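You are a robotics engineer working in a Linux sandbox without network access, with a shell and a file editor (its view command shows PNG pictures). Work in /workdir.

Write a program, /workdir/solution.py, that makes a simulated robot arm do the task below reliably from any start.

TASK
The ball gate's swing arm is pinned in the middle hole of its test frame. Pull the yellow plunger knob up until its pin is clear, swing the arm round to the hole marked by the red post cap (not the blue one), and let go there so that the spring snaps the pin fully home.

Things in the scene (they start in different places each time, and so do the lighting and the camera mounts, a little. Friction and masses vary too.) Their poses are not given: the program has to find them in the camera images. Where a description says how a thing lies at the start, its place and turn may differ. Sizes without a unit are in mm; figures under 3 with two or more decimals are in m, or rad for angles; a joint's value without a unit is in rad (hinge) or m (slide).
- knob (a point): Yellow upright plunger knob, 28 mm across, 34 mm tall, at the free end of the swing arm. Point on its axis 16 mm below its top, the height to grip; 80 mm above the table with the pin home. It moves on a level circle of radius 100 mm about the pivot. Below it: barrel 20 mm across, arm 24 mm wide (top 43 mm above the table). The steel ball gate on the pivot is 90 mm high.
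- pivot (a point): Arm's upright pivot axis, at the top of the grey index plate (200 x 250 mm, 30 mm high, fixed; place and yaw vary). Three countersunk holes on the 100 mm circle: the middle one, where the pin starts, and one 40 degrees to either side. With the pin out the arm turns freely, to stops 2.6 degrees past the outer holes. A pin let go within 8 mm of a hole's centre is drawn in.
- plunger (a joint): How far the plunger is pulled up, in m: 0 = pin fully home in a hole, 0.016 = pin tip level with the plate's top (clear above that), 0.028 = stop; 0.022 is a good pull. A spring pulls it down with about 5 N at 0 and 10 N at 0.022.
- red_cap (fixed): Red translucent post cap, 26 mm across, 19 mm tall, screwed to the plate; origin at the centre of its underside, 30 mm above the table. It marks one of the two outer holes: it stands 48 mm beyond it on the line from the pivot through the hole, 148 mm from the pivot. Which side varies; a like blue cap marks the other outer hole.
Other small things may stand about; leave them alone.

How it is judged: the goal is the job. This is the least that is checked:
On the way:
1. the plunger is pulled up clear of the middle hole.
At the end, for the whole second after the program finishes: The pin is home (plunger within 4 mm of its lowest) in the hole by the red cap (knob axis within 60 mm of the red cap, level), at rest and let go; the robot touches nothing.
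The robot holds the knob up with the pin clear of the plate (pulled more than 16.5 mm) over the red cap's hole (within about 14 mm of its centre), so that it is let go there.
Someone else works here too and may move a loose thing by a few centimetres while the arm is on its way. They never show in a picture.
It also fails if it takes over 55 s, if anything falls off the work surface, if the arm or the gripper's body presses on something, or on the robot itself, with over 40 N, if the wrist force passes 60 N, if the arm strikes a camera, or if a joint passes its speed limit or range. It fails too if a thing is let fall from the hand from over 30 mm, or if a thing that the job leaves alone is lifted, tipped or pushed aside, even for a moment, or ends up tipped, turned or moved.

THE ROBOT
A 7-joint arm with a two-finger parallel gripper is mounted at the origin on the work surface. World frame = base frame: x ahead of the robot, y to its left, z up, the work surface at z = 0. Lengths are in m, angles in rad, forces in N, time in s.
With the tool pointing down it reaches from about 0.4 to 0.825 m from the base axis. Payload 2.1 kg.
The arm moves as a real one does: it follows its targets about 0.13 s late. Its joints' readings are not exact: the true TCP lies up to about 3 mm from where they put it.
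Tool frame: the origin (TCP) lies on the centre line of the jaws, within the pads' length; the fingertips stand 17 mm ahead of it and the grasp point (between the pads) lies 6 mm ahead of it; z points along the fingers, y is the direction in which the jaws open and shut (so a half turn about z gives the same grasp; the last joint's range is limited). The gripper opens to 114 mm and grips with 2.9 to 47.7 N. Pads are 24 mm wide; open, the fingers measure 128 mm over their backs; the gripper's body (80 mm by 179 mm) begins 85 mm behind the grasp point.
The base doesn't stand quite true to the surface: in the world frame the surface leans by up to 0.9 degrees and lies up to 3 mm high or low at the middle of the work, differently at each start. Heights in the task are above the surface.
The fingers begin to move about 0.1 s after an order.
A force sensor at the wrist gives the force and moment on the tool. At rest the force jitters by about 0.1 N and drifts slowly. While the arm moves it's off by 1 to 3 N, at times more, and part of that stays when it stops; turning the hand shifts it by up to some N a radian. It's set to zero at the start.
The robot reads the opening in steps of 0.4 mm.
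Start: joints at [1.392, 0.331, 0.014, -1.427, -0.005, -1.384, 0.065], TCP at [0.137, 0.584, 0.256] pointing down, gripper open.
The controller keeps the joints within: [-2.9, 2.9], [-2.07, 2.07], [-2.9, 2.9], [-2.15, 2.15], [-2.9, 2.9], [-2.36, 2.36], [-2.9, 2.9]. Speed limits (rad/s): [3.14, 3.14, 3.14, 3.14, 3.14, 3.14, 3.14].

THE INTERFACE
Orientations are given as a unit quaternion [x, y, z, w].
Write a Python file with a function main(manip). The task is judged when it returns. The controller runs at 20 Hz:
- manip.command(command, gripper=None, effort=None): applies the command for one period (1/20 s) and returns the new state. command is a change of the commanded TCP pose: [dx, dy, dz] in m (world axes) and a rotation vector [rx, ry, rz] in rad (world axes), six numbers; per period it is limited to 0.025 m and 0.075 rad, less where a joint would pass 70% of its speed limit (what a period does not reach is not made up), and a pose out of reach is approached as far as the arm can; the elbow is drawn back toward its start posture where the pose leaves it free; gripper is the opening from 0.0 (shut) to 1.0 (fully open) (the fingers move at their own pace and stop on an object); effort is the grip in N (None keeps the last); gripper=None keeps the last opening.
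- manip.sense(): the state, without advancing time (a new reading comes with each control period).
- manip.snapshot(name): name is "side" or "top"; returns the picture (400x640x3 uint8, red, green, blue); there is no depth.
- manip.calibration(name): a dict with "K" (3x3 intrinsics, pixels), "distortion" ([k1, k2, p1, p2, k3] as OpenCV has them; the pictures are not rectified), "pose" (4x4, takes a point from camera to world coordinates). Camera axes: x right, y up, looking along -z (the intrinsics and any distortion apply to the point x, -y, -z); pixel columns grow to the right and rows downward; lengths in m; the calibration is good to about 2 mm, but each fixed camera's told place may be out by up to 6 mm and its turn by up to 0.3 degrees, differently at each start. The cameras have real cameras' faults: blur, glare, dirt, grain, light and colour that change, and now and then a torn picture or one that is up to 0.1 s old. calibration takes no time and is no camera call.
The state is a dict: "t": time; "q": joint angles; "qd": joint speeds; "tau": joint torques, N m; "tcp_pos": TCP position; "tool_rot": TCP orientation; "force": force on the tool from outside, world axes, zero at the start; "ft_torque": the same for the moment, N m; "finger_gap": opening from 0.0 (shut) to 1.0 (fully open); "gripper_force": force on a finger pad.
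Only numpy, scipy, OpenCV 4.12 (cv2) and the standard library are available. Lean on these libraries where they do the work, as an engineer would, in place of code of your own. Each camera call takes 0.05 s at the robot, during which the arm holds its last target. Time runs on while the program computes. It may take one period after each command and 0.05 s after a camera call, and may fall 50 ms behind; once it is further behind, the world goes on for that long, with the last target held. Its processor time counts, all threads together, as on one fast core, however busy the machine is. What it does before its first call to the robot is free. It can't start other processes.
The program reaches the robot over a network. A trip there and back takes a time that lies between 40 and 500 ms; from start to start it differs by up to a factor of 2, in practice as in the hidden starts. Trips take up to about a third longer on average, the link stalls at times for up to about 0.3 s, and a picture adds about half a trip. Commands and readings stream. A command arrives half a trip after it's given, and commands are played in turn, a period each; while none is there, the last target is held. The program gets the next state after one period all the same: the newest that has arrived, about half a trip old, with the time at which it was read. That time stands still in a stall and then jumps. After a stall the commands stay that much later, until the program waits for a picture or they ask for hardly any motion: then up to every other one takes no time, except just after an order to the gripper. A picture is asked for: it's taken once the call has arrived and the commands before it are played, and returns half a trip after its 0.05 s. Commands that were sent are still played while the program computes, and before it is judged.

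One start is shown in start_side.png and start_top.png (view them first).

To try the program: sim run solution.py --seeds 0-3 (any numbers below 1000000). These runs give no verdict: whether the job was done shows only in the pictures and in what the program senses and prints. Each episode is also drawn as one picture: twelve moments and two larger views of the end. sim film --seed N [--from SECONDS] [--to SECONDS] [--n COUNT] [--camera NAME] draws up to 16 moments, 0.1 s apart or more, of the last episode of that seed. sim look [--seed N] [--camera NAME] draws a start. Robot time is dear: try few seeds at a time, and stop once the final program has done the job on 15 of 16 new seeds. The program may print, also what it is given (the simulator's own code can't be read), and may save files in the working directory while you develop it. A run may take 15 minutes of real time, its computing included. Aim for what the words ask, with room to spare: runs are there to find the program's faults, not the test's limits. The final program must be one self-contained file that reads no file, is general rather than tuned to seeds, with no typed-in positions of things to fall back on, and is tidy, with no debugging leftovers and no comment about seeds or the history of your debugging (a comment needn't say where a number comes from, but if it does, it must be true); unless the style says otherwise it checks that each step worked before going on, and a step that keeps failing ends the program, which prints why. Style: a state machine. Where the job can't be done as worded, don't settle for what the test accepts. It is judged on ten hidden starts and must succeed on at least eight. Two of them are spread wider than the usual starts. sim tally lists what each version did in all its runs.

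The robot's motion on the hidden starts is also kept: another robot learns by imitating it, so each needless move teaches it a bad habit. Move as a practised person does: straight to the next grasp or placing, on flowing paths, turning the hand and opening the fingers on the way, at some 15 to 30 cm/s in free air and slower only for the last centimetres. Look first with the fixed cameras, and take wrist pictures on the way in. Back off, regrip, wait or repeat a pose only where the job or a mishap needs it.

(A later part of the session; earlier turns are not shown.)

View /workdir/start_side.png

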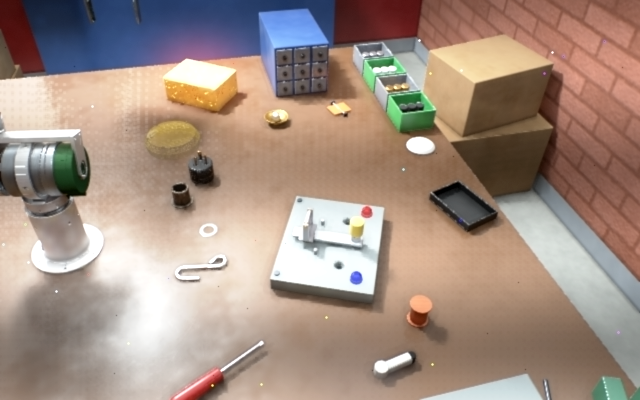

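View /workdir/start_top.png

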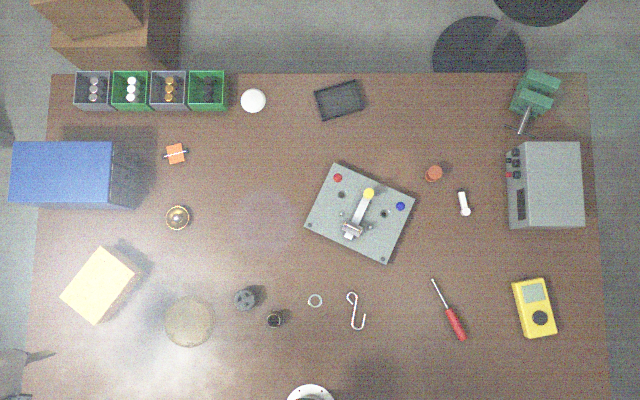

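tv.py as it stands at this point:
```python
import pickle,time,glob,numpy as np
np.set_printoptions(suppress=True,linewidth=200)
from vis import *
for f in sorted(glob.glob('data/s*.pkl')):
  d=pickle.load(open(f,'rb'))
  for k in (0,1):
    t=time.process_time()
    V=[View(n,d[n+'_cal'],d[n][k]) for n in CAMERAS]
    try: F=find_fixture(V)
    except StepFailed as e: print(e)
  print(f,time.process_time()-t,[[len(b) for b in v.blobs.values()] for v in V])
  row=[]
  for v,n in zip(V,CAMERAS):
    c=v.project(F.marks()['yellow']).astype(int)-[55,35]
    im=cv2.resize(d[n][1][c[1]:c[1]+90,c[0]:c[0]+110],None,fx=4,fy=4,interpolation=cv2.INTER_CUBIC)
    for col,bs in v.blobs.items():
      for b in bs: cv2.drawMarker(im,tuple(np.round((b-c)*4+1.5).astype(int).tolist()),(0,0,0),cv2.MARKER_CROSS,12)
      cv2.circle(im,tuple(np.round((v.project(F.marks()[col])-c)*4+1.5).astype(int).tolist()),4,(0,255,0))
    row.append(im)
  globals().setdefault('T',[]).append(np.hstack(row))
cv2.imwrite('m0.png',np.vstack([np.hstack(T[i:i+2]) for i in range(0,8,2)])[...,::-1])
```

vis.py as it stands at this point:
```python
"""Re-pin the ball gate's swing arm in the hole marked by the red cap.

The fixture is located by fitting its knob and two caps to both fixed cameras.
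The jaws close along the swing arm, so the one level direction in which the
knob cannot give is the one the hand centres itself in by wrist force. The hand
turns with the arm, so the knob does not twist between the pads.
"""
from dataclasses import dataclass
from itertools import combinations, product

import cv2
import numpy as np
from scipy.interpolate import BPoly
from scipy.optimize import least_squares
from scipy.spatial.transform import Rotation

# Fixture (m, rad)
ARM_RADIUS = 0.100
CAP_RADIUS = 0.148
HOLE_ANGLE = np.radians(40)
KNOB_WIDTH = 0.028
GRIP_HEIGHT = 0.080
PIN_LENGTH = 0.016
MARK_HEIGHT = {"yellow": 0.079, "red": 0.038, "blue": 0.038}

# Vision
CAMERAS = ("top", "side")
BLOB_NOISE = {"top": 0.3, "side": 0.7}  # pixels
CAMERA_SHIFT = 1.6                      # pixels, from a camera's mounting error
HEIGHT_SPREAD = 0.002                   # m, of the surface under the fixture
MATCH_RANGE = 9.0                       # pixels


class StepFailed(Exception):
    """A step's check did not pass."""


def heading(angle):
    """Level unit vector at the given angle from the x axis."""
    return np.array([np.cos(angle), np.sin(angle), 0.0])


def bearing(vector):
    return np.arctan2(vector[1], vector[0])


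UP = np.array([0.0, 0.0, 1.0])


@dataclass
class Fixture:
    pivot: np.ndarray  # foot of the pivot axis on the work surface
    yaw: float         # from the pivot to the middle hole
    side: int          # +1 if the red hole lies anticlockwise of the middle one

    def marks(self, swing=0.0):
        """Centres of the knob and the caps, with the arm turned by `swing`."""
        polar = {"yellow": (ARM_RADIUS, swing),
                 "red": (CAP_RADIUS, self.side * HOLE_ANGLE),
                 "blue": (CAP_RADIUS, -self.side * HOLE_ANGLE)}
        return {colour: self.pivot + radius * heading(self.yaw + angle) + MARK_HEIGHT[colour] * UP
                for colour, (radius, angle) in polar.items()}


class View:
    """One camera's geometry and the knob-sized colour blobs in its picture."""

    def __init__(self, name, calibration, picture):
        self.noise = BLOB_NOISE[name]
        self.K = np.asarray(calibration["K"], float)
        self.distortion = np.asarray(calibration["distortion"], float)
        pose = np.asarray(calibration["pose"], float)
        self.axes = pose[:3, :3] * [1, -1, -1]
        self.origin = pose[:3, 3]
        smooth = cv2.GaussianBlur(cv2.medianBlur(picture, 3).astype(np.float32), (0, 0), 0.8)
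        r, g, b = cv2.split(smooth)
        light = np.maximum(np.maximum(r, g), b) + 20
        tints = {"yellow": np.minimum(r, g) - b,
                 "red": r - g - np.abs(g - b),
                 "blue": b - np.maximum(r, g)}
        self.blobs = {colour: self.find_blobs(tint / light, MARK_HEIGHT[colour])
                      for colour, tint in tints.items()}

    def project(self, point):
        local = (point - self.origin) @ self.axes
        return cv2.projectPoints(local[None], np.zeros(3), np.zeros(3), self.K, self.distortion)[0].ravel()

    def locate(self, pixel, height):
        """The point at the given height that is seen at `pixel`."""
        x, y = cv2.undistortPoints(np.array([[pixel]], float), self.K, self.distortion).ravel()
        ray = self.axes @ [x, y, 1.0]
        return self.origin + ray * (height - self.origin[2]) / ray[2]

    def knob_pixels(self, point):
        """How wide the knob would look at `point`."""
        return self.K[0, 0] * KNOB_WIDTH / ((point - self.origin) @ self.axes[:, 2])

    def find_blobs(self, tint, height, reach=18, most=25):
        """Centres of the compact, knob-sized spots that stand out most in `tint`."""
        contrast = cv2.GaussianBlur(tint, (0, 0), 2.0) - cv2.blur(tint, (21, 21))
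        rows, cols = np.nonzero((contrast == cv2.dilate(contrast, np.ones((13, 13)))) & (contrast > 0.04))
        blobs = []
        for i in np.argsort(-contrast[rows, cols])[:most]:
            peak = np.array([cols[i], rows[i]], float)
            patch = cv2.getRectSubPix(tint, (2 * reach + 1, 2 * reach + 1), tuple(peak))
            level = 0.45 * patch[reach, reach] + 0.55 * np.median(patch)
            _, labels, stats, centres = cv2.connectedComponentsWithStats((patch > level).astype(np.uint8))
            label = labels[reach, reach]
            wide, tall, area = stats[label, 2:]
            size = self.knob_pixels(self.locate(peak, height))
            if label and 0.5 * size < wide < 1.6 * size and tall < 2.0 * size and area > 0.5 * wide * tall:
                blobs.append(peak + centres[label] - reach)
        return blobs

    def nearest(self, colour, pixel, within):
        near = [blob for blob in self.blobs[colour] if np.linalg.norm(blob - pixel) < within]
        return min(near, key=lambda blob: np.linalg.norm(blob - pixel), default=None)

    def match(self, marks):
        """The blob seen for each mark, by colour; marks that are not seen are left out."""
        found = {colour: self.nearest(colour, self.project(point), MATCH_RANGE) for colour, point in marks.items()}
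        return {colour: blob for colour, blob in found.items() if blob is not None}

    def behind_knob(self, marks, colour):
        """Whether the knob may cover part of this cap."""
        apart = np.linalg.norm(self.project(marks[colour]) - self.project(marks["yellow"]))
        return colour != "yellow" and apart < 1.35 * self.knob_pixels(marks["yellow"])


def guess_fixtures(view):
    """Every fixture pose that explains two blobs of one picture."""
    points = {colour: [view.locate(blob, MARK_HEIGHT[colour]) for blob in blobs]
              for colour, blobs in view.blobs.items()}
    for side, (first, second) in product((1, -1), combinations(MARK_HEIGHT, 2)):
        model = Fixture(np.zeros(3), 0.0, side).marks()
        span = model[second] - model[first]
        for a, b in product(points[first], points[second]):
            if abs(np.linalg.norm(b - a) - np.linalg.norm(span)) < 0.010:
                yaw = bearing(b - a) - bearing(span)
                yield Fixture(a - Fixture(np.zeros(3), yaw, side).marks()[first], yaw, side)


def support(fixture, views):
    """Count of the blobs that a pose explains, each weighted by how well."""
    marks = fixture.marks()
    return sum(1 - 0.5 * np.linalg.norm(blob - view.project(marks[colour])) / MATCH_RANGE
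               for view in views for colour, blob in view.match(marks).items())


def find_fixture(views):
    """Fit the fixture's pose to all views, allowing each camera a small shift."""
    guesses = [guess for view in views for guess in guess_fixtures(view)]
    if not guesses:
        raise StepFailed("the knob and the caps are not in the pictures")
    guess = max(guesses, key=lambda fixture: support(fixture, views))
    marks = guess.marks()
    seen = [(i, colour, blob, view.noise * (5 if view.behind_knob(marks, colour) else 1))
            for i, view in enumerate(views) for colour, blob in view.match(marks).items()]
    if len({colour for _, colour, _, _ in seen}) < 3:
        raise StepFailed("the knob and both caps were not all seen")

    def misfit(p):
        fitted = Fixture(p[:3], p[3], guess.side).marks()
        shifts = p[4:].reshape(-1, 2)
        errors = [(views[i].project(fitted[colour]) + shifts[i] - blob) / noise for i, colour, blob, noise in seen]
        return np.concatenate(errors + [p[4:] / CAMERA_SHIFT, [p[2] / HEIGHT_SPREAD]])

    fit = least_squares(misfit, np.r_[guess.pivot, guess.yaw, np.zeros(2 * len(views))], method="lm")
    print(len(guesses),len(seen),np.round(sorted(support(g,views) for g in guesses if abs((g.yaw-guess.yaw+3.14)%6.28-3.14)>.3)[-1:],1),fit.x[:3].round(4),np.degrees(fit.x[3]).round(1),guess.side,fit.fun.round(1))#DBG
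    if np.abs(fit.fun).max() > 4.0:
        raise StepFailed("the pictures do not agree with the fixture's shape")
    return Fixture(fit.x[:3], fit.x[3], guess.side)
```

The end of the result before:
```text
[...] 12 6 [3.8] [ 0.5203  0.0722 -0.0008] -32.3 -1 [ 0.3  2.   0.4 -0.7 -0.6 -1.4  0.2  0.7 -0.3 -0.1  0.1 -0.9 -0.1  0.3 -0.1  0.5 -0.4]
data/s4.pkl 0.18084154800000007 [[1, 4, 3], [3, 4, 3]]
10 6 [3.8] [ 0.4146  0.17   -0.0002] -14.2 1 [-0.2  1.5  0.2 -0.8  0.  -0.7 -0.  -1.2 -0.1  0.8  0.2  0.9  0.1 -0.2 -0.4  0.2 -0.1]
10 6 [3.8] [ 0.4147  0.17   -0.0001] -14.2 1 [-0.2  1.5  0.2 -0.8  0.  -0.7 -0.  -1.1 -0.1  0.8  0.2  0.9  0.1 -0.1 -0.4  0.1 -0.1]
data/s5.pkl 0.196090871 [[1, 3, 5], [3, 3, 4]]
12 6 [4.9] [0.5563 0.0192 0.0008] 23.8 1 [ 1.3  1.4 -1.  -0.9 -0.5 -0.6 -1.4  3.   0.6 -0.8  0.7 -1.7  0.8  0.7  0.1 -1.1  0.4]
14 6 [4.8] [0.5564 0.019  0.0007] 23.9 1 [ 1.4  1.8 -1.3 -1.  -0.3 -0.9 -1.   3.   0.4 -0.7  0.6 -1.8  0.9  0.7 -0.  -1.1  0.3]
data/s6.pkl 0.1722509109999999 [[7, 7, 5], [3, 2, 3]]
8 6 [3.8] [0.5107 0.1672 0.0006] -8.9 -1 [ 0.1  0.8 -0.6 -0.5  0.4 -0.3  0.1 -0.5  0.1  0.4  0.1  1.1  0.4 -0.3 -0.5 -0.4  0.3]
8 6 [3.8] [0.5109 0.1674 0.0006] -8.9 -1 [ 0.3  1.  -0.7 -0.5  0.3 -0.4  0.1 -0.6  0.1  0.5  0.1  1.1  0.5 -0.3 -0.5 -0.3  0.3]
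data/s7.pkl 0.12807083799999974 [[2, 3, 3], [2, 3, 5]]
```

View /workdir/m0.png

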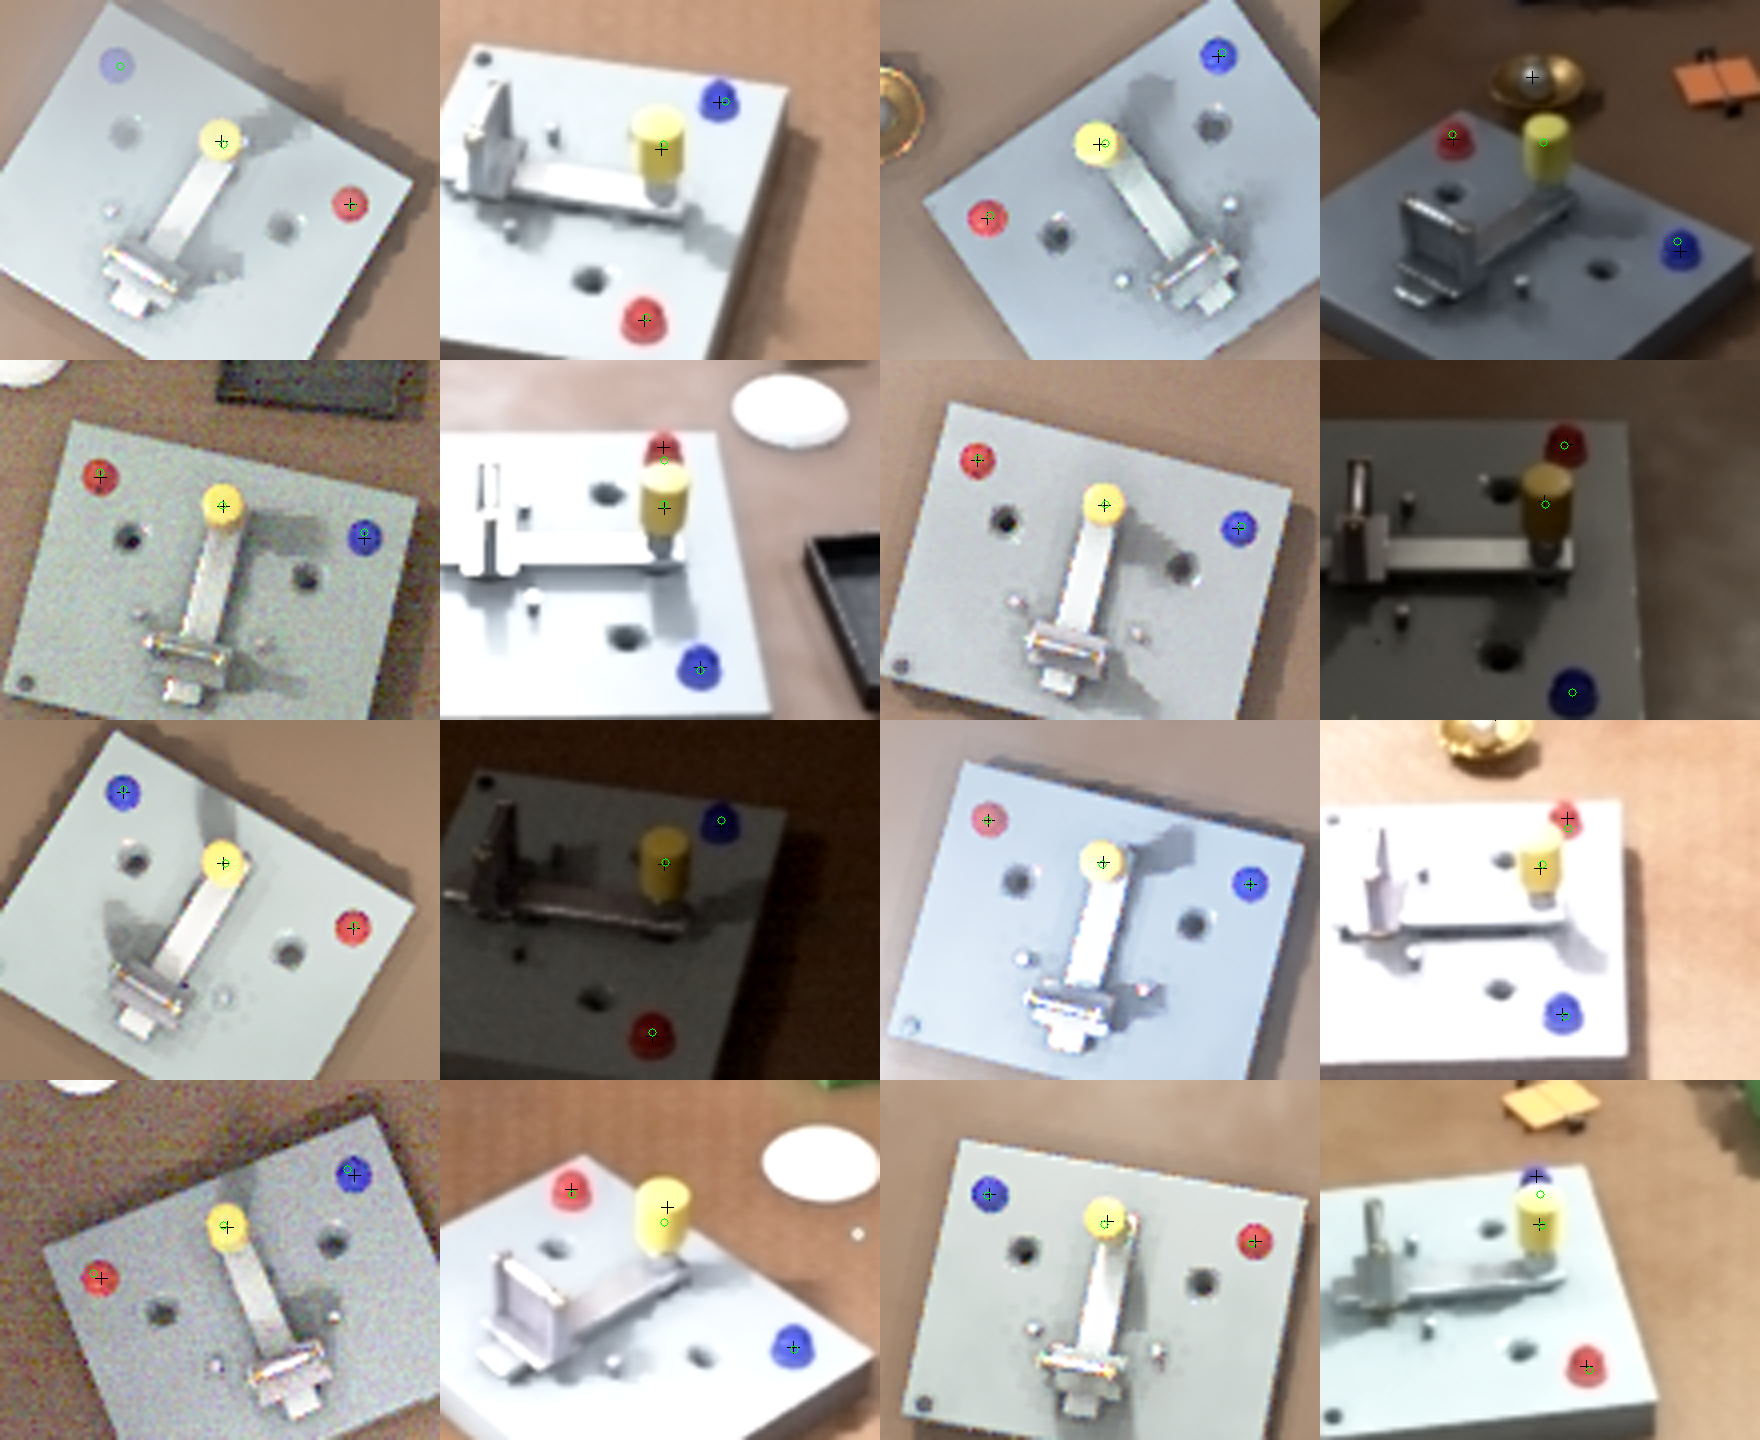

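```bash
cd /workdir; python3 - <<'E'
s=open('vis.py').read()
def R(a,b):
    global s
    assert a in s,a
    s=s.replace(a,b)
R('MARK_HEIGHT = {"yellow": 0.079, "red": 0.038, "blue": 0.038}\n','')
R('''BLOB_NOISE = {"top": 0.3, "side": 0.7}  # pixels
CAMERA_SHIFT = 1.6                      # pixels, from a camera's mounting error
HEIGHT_SPREAD = 0.002                   # m, of the surface under the fixture
MATCH_RANGE = 9.0                       # pixels
''','''COLOURS = ("yellow", "red", "blue")
# Height of the middle of each mark's outline; from above, a cap's outline is its foot.
MARK_HEIGHT = {"top": {"yellow": 0.079, "red": 0.032, "blue": 0.032},
               "side": {"yellow": 0.079, "red": 0.038, "blue": 0.038}}
BLOB_NOISE = {"top": {"yellow": 0.4, "red": 0.3, "blue": 0.3},  # pixels
              "side": {"yellow": 1.3, "red": 0.5, "blue": 0.5}}
CAMERA_SHIFT = 1.6     # pixels, from a camera's mounting error
MATCH_RANGE = 9.0      # pixels
HEIGHT_SPREAD = 0.002  # m, of the surface under the fixture
''')
R('''    def marks(self, swing=0.0):
        """Centres of the knob and the caps, with the arm turned by `swing`."""''','''    def marks(self, view, swing=0.0):
        """Centres of the knob and the caps as `view` sees them, with the arm turned by `swing`."""''')
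R("MARK_HEIGHT[colour] * UP","view.heights[colour] * UP")
R("        self.noise = BLOB","        self.heights = MARK_HEIGHT[name]\n        self.noise = BLOB")
R("tint / light, MARK_HEIGHT[colour]","np.maximum(tint, 0) / light, self.heights[colour]")
a=s.index("            level = 0.45"); b=s.index("        return blobs")
s=s[:a]+'''            ground, top = np.median(patch), patch[reach, reach]
            size = self.knob_pixels(self.locate(peak, height))
            for share in (0.45, 0.6, 0.75):  # a higher cut parts a spot from its neighbours
                mask = (patch > ground + share * (top - ground)).astype(np.uint8)
                _, labels, stats, centres = cv2.connectedComponentsWithStats(mask, connectivity=4)
                label = labels[reach, reach]
                wide, tall, area = stats[label, 2:]
                if label and 0.5 * size < wide < 1.5 * size and tall < 2.0 * size and area > 0.55 * wide * tall:
                    blobs.append(peak + centres[label] - reach)
                    break
'''+s[b:]
R("contrast > 0.04","contrast > 0.03")
R("most=25","most=40")
R("view.locate(blob, MARK_HEIGHT[colour])","view.locate(blob, view.heights[colour])")
R("combinations(MARK_HEIGHT, 2)","combinations(COLOURS, 2)")
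R("side).marks()\n        span","side).marks(view)\n        span")
R("marks()[first]","marks(view)[first]")
a=s.index("def support")
s=s[:a]+'''def support(fixture, view):
    """Count of the blobs that a pose explains, each weighted by how well."""
    marks = fixture.marks(view)
    return sum(1 - 0.5 * np.linalg.norm(blob - view.project(marks[colour])) / MATCH_RANGE
               for colour, blob in view.match(marks).items())


def find_fixture(views):
    """Fit the fixture's pose to all views, allowing each camera a small shift."""
    guesses = [guess for view in views for guess in guess_fixtures(view)]
    if not guesses:
        raise StepFailed("the knob and the caps are not in the pictures")
    guess = max(guesses, key=lambda fixture: sum(support(fixture, view) for view in views))
    seen = [view.match(guess.marks(view)) for view in views]
    if set().union(*seen) != set(COLOURS):
        raise StepFailed("the knob and both caps were not all seen")

    def misfit(p):
        errors = [p[4:] / CAMERA_SHIFT, [p[2] / HEIGHT_SPREAD]]
        for view, blobs, shift in zip(views, seen, p[4:].reshape(-1, 2)):
            marks = Fixture(p[:3], p[3], guess.side).marks(view)
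            errors += [(view.project(marks[colour]) + shift - blob) / noise[view, colour]
                       for colour, blob in blobs.items()]
        return np.concatenate(errors)

    noise = {(view, colour): view.noise[colour] * (8 if view.behind_knob(guess.marks(view), colour) else 1)
             for view, colour in product(views, COLOURS)}
    fit = least_squares(misfit, np.r_[guess.pivot, guess.yaw, np.zeros(2 * len(views))], method="lm")
    print([len(x) for x in seen],fit.x[:3].round(4),np.degrees(fit.x[3]).round(1),guess.side,fit.fun.round(1).tolist())#DBG
    if np.abs(fit.fun).max() > 4.0:
        raise StepFailed("the pictures do not agree with the fixture's shape")
    return Fixture(fit.x[:3], fit.x[3], guess.side)
'''
open('vis.py','w').write(s)
E
sed -i 's/marks()/marks(v)/g' tv.py; python3 tv.py
cat vis.py > exp.py; cat >> exp.py <<'E'
import pickle
def main(manip):
    F=find_fixture([View(n,manip.calibration(n),manip.snapshot(n)) for n in CAMERAS])
    s=manip.sense(); L=[]
    C={'p':s['tcp_pos'].copy(),'R':Rotation.from_quat(s['tool_rot'])}
    def down(y): return Rotation.from_matrix(np.c_[heading(y+np.pi/2),heading(y),-UP])
    def step(p,y,tag,g=None,e=None):
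        R=down(y)
        s=manip.command(np.r_[p-C['p'],(R*C['R'].inv()).as_rotvec()],g,e); C['p']=p.copy();C['R']=R
        L.append(dict(s,cmd=p.copy(),yaw=y,tag=tag)); return s
    ease=lambda n:(1-np.cos(np.pi*np.arange(1,n+1)/n))/2
    y0=bearing(C['R'].as_matrix()[:,1]); p0=C['p']
    g=F.pivot+0.1*heading(F.yaw)+0.086*UP
    cyl=lambda p:np.array([np.hypot(p[0],p[1]),bearing(p),p[2]])
    B=BPoly(np.array([cyl(p0),cyl(g+.18*UP),cyl(g+.15*UP),cyl(g)])[:,None],[0,1])
    for u in ease(110):
        r,a,z=B(u); step(r*heading(a)+z*UP,y0+(F.yaw-y0)*u,'go',0.55,5)
    for i in range(15): step(g,F.yaw,'wait')
    for i in range(25): step(g,F.yaw,'close',0,5)
    for i in range(15): step(g,F.yaw,'firm',0,30)
    for d in (0.0015,-0.0015,0):
        for i in range(14): step(g+d*heading(F.yaw),F.yaw,'probe')
    for u in ease(14): step(g+0.022*u*UP,F.yaw,'pull')
    for i in range(10): step(g+0.022*UP,F.yaw,'up')
    for u in np.r_[ease(28),np.ones(12)]:
        y=F.yaw+u*F.side*HOLE_ANGLE; p=F.pivot+0.1*heading(y)+0.108*UP; step(p,y,'swing')
    for i in range(15): step(p,y,'open',0.55)
    for u in ease(20): step(p+0.07*u*UP,y,'out')
    pickle.dump((F.__dict__,L,[(n,manip.calibration(n),manip.snapshot(n)) for n in CAMERAS]),open('data/e%d.pkl'%round(np.degrees(F.yaw)),'wb'))
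E
sim run exp.py --seeds 0-1; ls data
```

```text
[3, 3] [0.4532 0.0495 0.0004] -30.0 -1 [-0.7, -0.7, -0.4, 0.3, 0.2, -1.3, 0.6, -0.2, -0.7, 1.3, 0.4, -0.4, -1.1, 0.1, -0.4, 0.1, 0.7]
[3, 3] [0.4533 0.0496 0.0004] -30.1 -1 [-0.6, -0.7, -0.4, 0.3, 0.2, -1.2, 0.6, -0.3, -0.7, 1.3, 0.4, -0.4, -0.8, 0.2, -0.4, 0.1, 0.6]
data/s0.pkl 0.21549072099999989 [[4, 4, 3], [9, 9, 7]]
[3, 3] [ 0.4228  0.154  -0.0004] 36.8 1 [-1.1, 0.4, 0.4, 0.9, -0.2, 0.7, 1.3, -0.2, -0.6, -0.1, -0.4, -0.4, 2.8, 0.7, 0.7, -0.7, -2.0]
[3, 3] [ 0.4227  0.1541 -0.0005] 36.8 1 [-1.1, 0.4, 0.3, 0.9, -0.2, 0.7, 1.3, -0.4, -0.6, 0.0, -0.5, -0.4, 2.7, 0.7, 0.7, -0.6, -2.0]
data/s1.pkl 0.288259346 [[2, 4, 6], [7, 10, 3]]
[3, 3] [0.5769 0.0388 0.0003] -13.6 1 [0.0, 0.3, 0.1, -0.1, 0.1, -0.9, 1.4, 0.7, -0.4, 0.1, -0.7, 0.0, -1.2, 0.1, 0.7, -0.0, 0.4]
[3, 3] [0.5767 0.0387 0.0004] -13.5 1 [-0.0, 0.4, 0.1, -0.2, 0.2, -1.0, 1.3, 0.8, -0.3, -0.1, -0.7, -0.0, -1.2, 0.1, 0.6, -0.0, 0.4]
data/s2.pkl 0.309524047 [[13, 20, 12], [7, 13, 5]]
[3, 3] [ 0.4342 -0.0484  0.0002] -13.8 1 [-0.4, 0.1, 0.1, 0.1, 0.1, -0.7, -0.1, 0.6, 0.2, -0.0, -0.1, 0.4, 0.7, -0.1, 0.1, -0.2, -0.3]
[3, 3] [ 0.4344 -0.0483  0.0002] -13.8 1 [-0.4, 0.1, 0.1, 0.1, 0.1, -0.5, 0.2, 0.5, 0.1, -0.1, -0.2, 0.4, 0.7, -0.1, 0.1, -0.2, -0.3]
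data/s3.pkl 0.25002279800000027 [[8, 11, 2], [9, 5, 5]]
[3, 3] [ 0.5198  0.0719 -0.0008] -32.1 -1 [-0.2, 0.1, -0.1, 0.5, -0.4, -0.1, 1.0, 0.6, -0.2, -0.5, -0.6, -0.0, 0.4, -0.2, 0.0, 0.2, -0.3]
[3, 3] [ 0.52    0.072  -0.0008] -32.1 -1 [-0.2, 0.2, -0.1, 0.5, -0.4, -0.0, 1.0, 0.5, -0.3, -0.5, -0.5, 0.1, 0.4, -0.3, 0.1, 0.3, -0.4]
data/s4.pkl 0.26895832499999983 [[5, 7, 3], [14, 21, 16]]
[3, 3] [0.4149 0.1701 0.0002] -14.2 1 [0.0, -0.2, -0.5, -0.1, 0.1, -1.3, 1.8, 0.8, -0.6, 0.1, -0.7, -0.0, -1.0, -0.1, 0.6, 0.2, 0.3]
[3, 3] [0.4149 0.1701 0.0002] -14.2 1 [0.0, -0.2, -0.5, -0.1, 0.1, -1.3, 1.8, 0.8, -0.6, 0.1, -0.7, -0.0, -1.0, -0.1, 0.6, 0.2, 0.3]
data/s5.pkl 0.3007412190000007 [[6, 4, 10], [14, 17, 6]]
[3, 3] [0.555  0.0181 0.001 ] 23.8 1 [0.5, 0.2, 0.0, -0.8, 0.5, 0.7, 0.5, 0.1, -0.6, -0.7, 0.2, -1.1, 2.2, 0.1, 0.2, 0.3, -0.8]
[3, 3] [0.5552 0.0177 0.0008] 23.9 1 [0.6, 0.2, 0.0, -0.9, 0.4, 0.8, 0.7, -0.4, -0.6, -0.3, 0.1, -0.7, 2.2, 0.0, 0.4, 0.3, -1.0]
data/s6.pkl 0.2560659350000005 [[12, 24, 13], [4, 9, 3]]
[3, 3] [0.5107 0.1672 0.001 ] -8.8 -1 [0.4, -0.6, -0.5, -0.4, 0.5, -0.3, -0.3, -0.8, -0.0, 1.0, 0.4, 0.0, -0.6, 0.1, 0.3, 0.1, 0.9]
[3, 3] [0.5107 0.1672 0.001 ] -8.8 -1 [0.4, -0.6, -0.5, -0.4, 0.5, -0.4, -0.2, -0.8, -0.1, 1.0, 0.3, 0.1, -0.6, 0.1, 0.2, 0.1, 0.9]
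data/s7.pkl 0.17386310900000002 [[3, 9, 5], [8, 12, 3]]
seed 0: ran (18.47 s)
  peaks (forces smoothed over 0.04 s; joint_speed as a share of its limit): {'wrist_N': 13.62, 'joint_speed': 0.25}
  printed:
    [3, 3] [4.532e-01 4.950e-02 4.000e-04] -30.0 -1 [-0.7, -0.7, -0.4, 0.3, 0.2, -1.3, 0.6, -0.2, -0.7, 1.3, 0.4, -0.4, -1.1, 0.1, -0.4, 0.1, 0.7]
seed 1: ran (18.3 s)
  peaks (forces smoothed over 0.04 s; joint_speed as a share of its limit): {'wrist_N': 11.55, 'joint_speed': 0.2}
  printed:
    [3, 3] [ 4.228e-01  1.540e-01 -4.000e-04] 36.8 1 [-1.1, 0.4, 0.4, 0.9, -0.2, 0.7, 1.3, -0.2, -0.6, -0.1, -0.4, -0.4, 2.8, 0.7, 0.7, -0.7, -2.0]
seed 0 drawn, picture: /workdir/pics/film_10_0.png
seed 1 drawn, picture: /workdir/pics/film_10_1.png
2 run
e-30.pkl
e37.pkl
s0.pkl
s1.pkl
s2.pkl
s3.pkl
s4.pkl
s5.pkl
s6.pkl
s7.pkl
```

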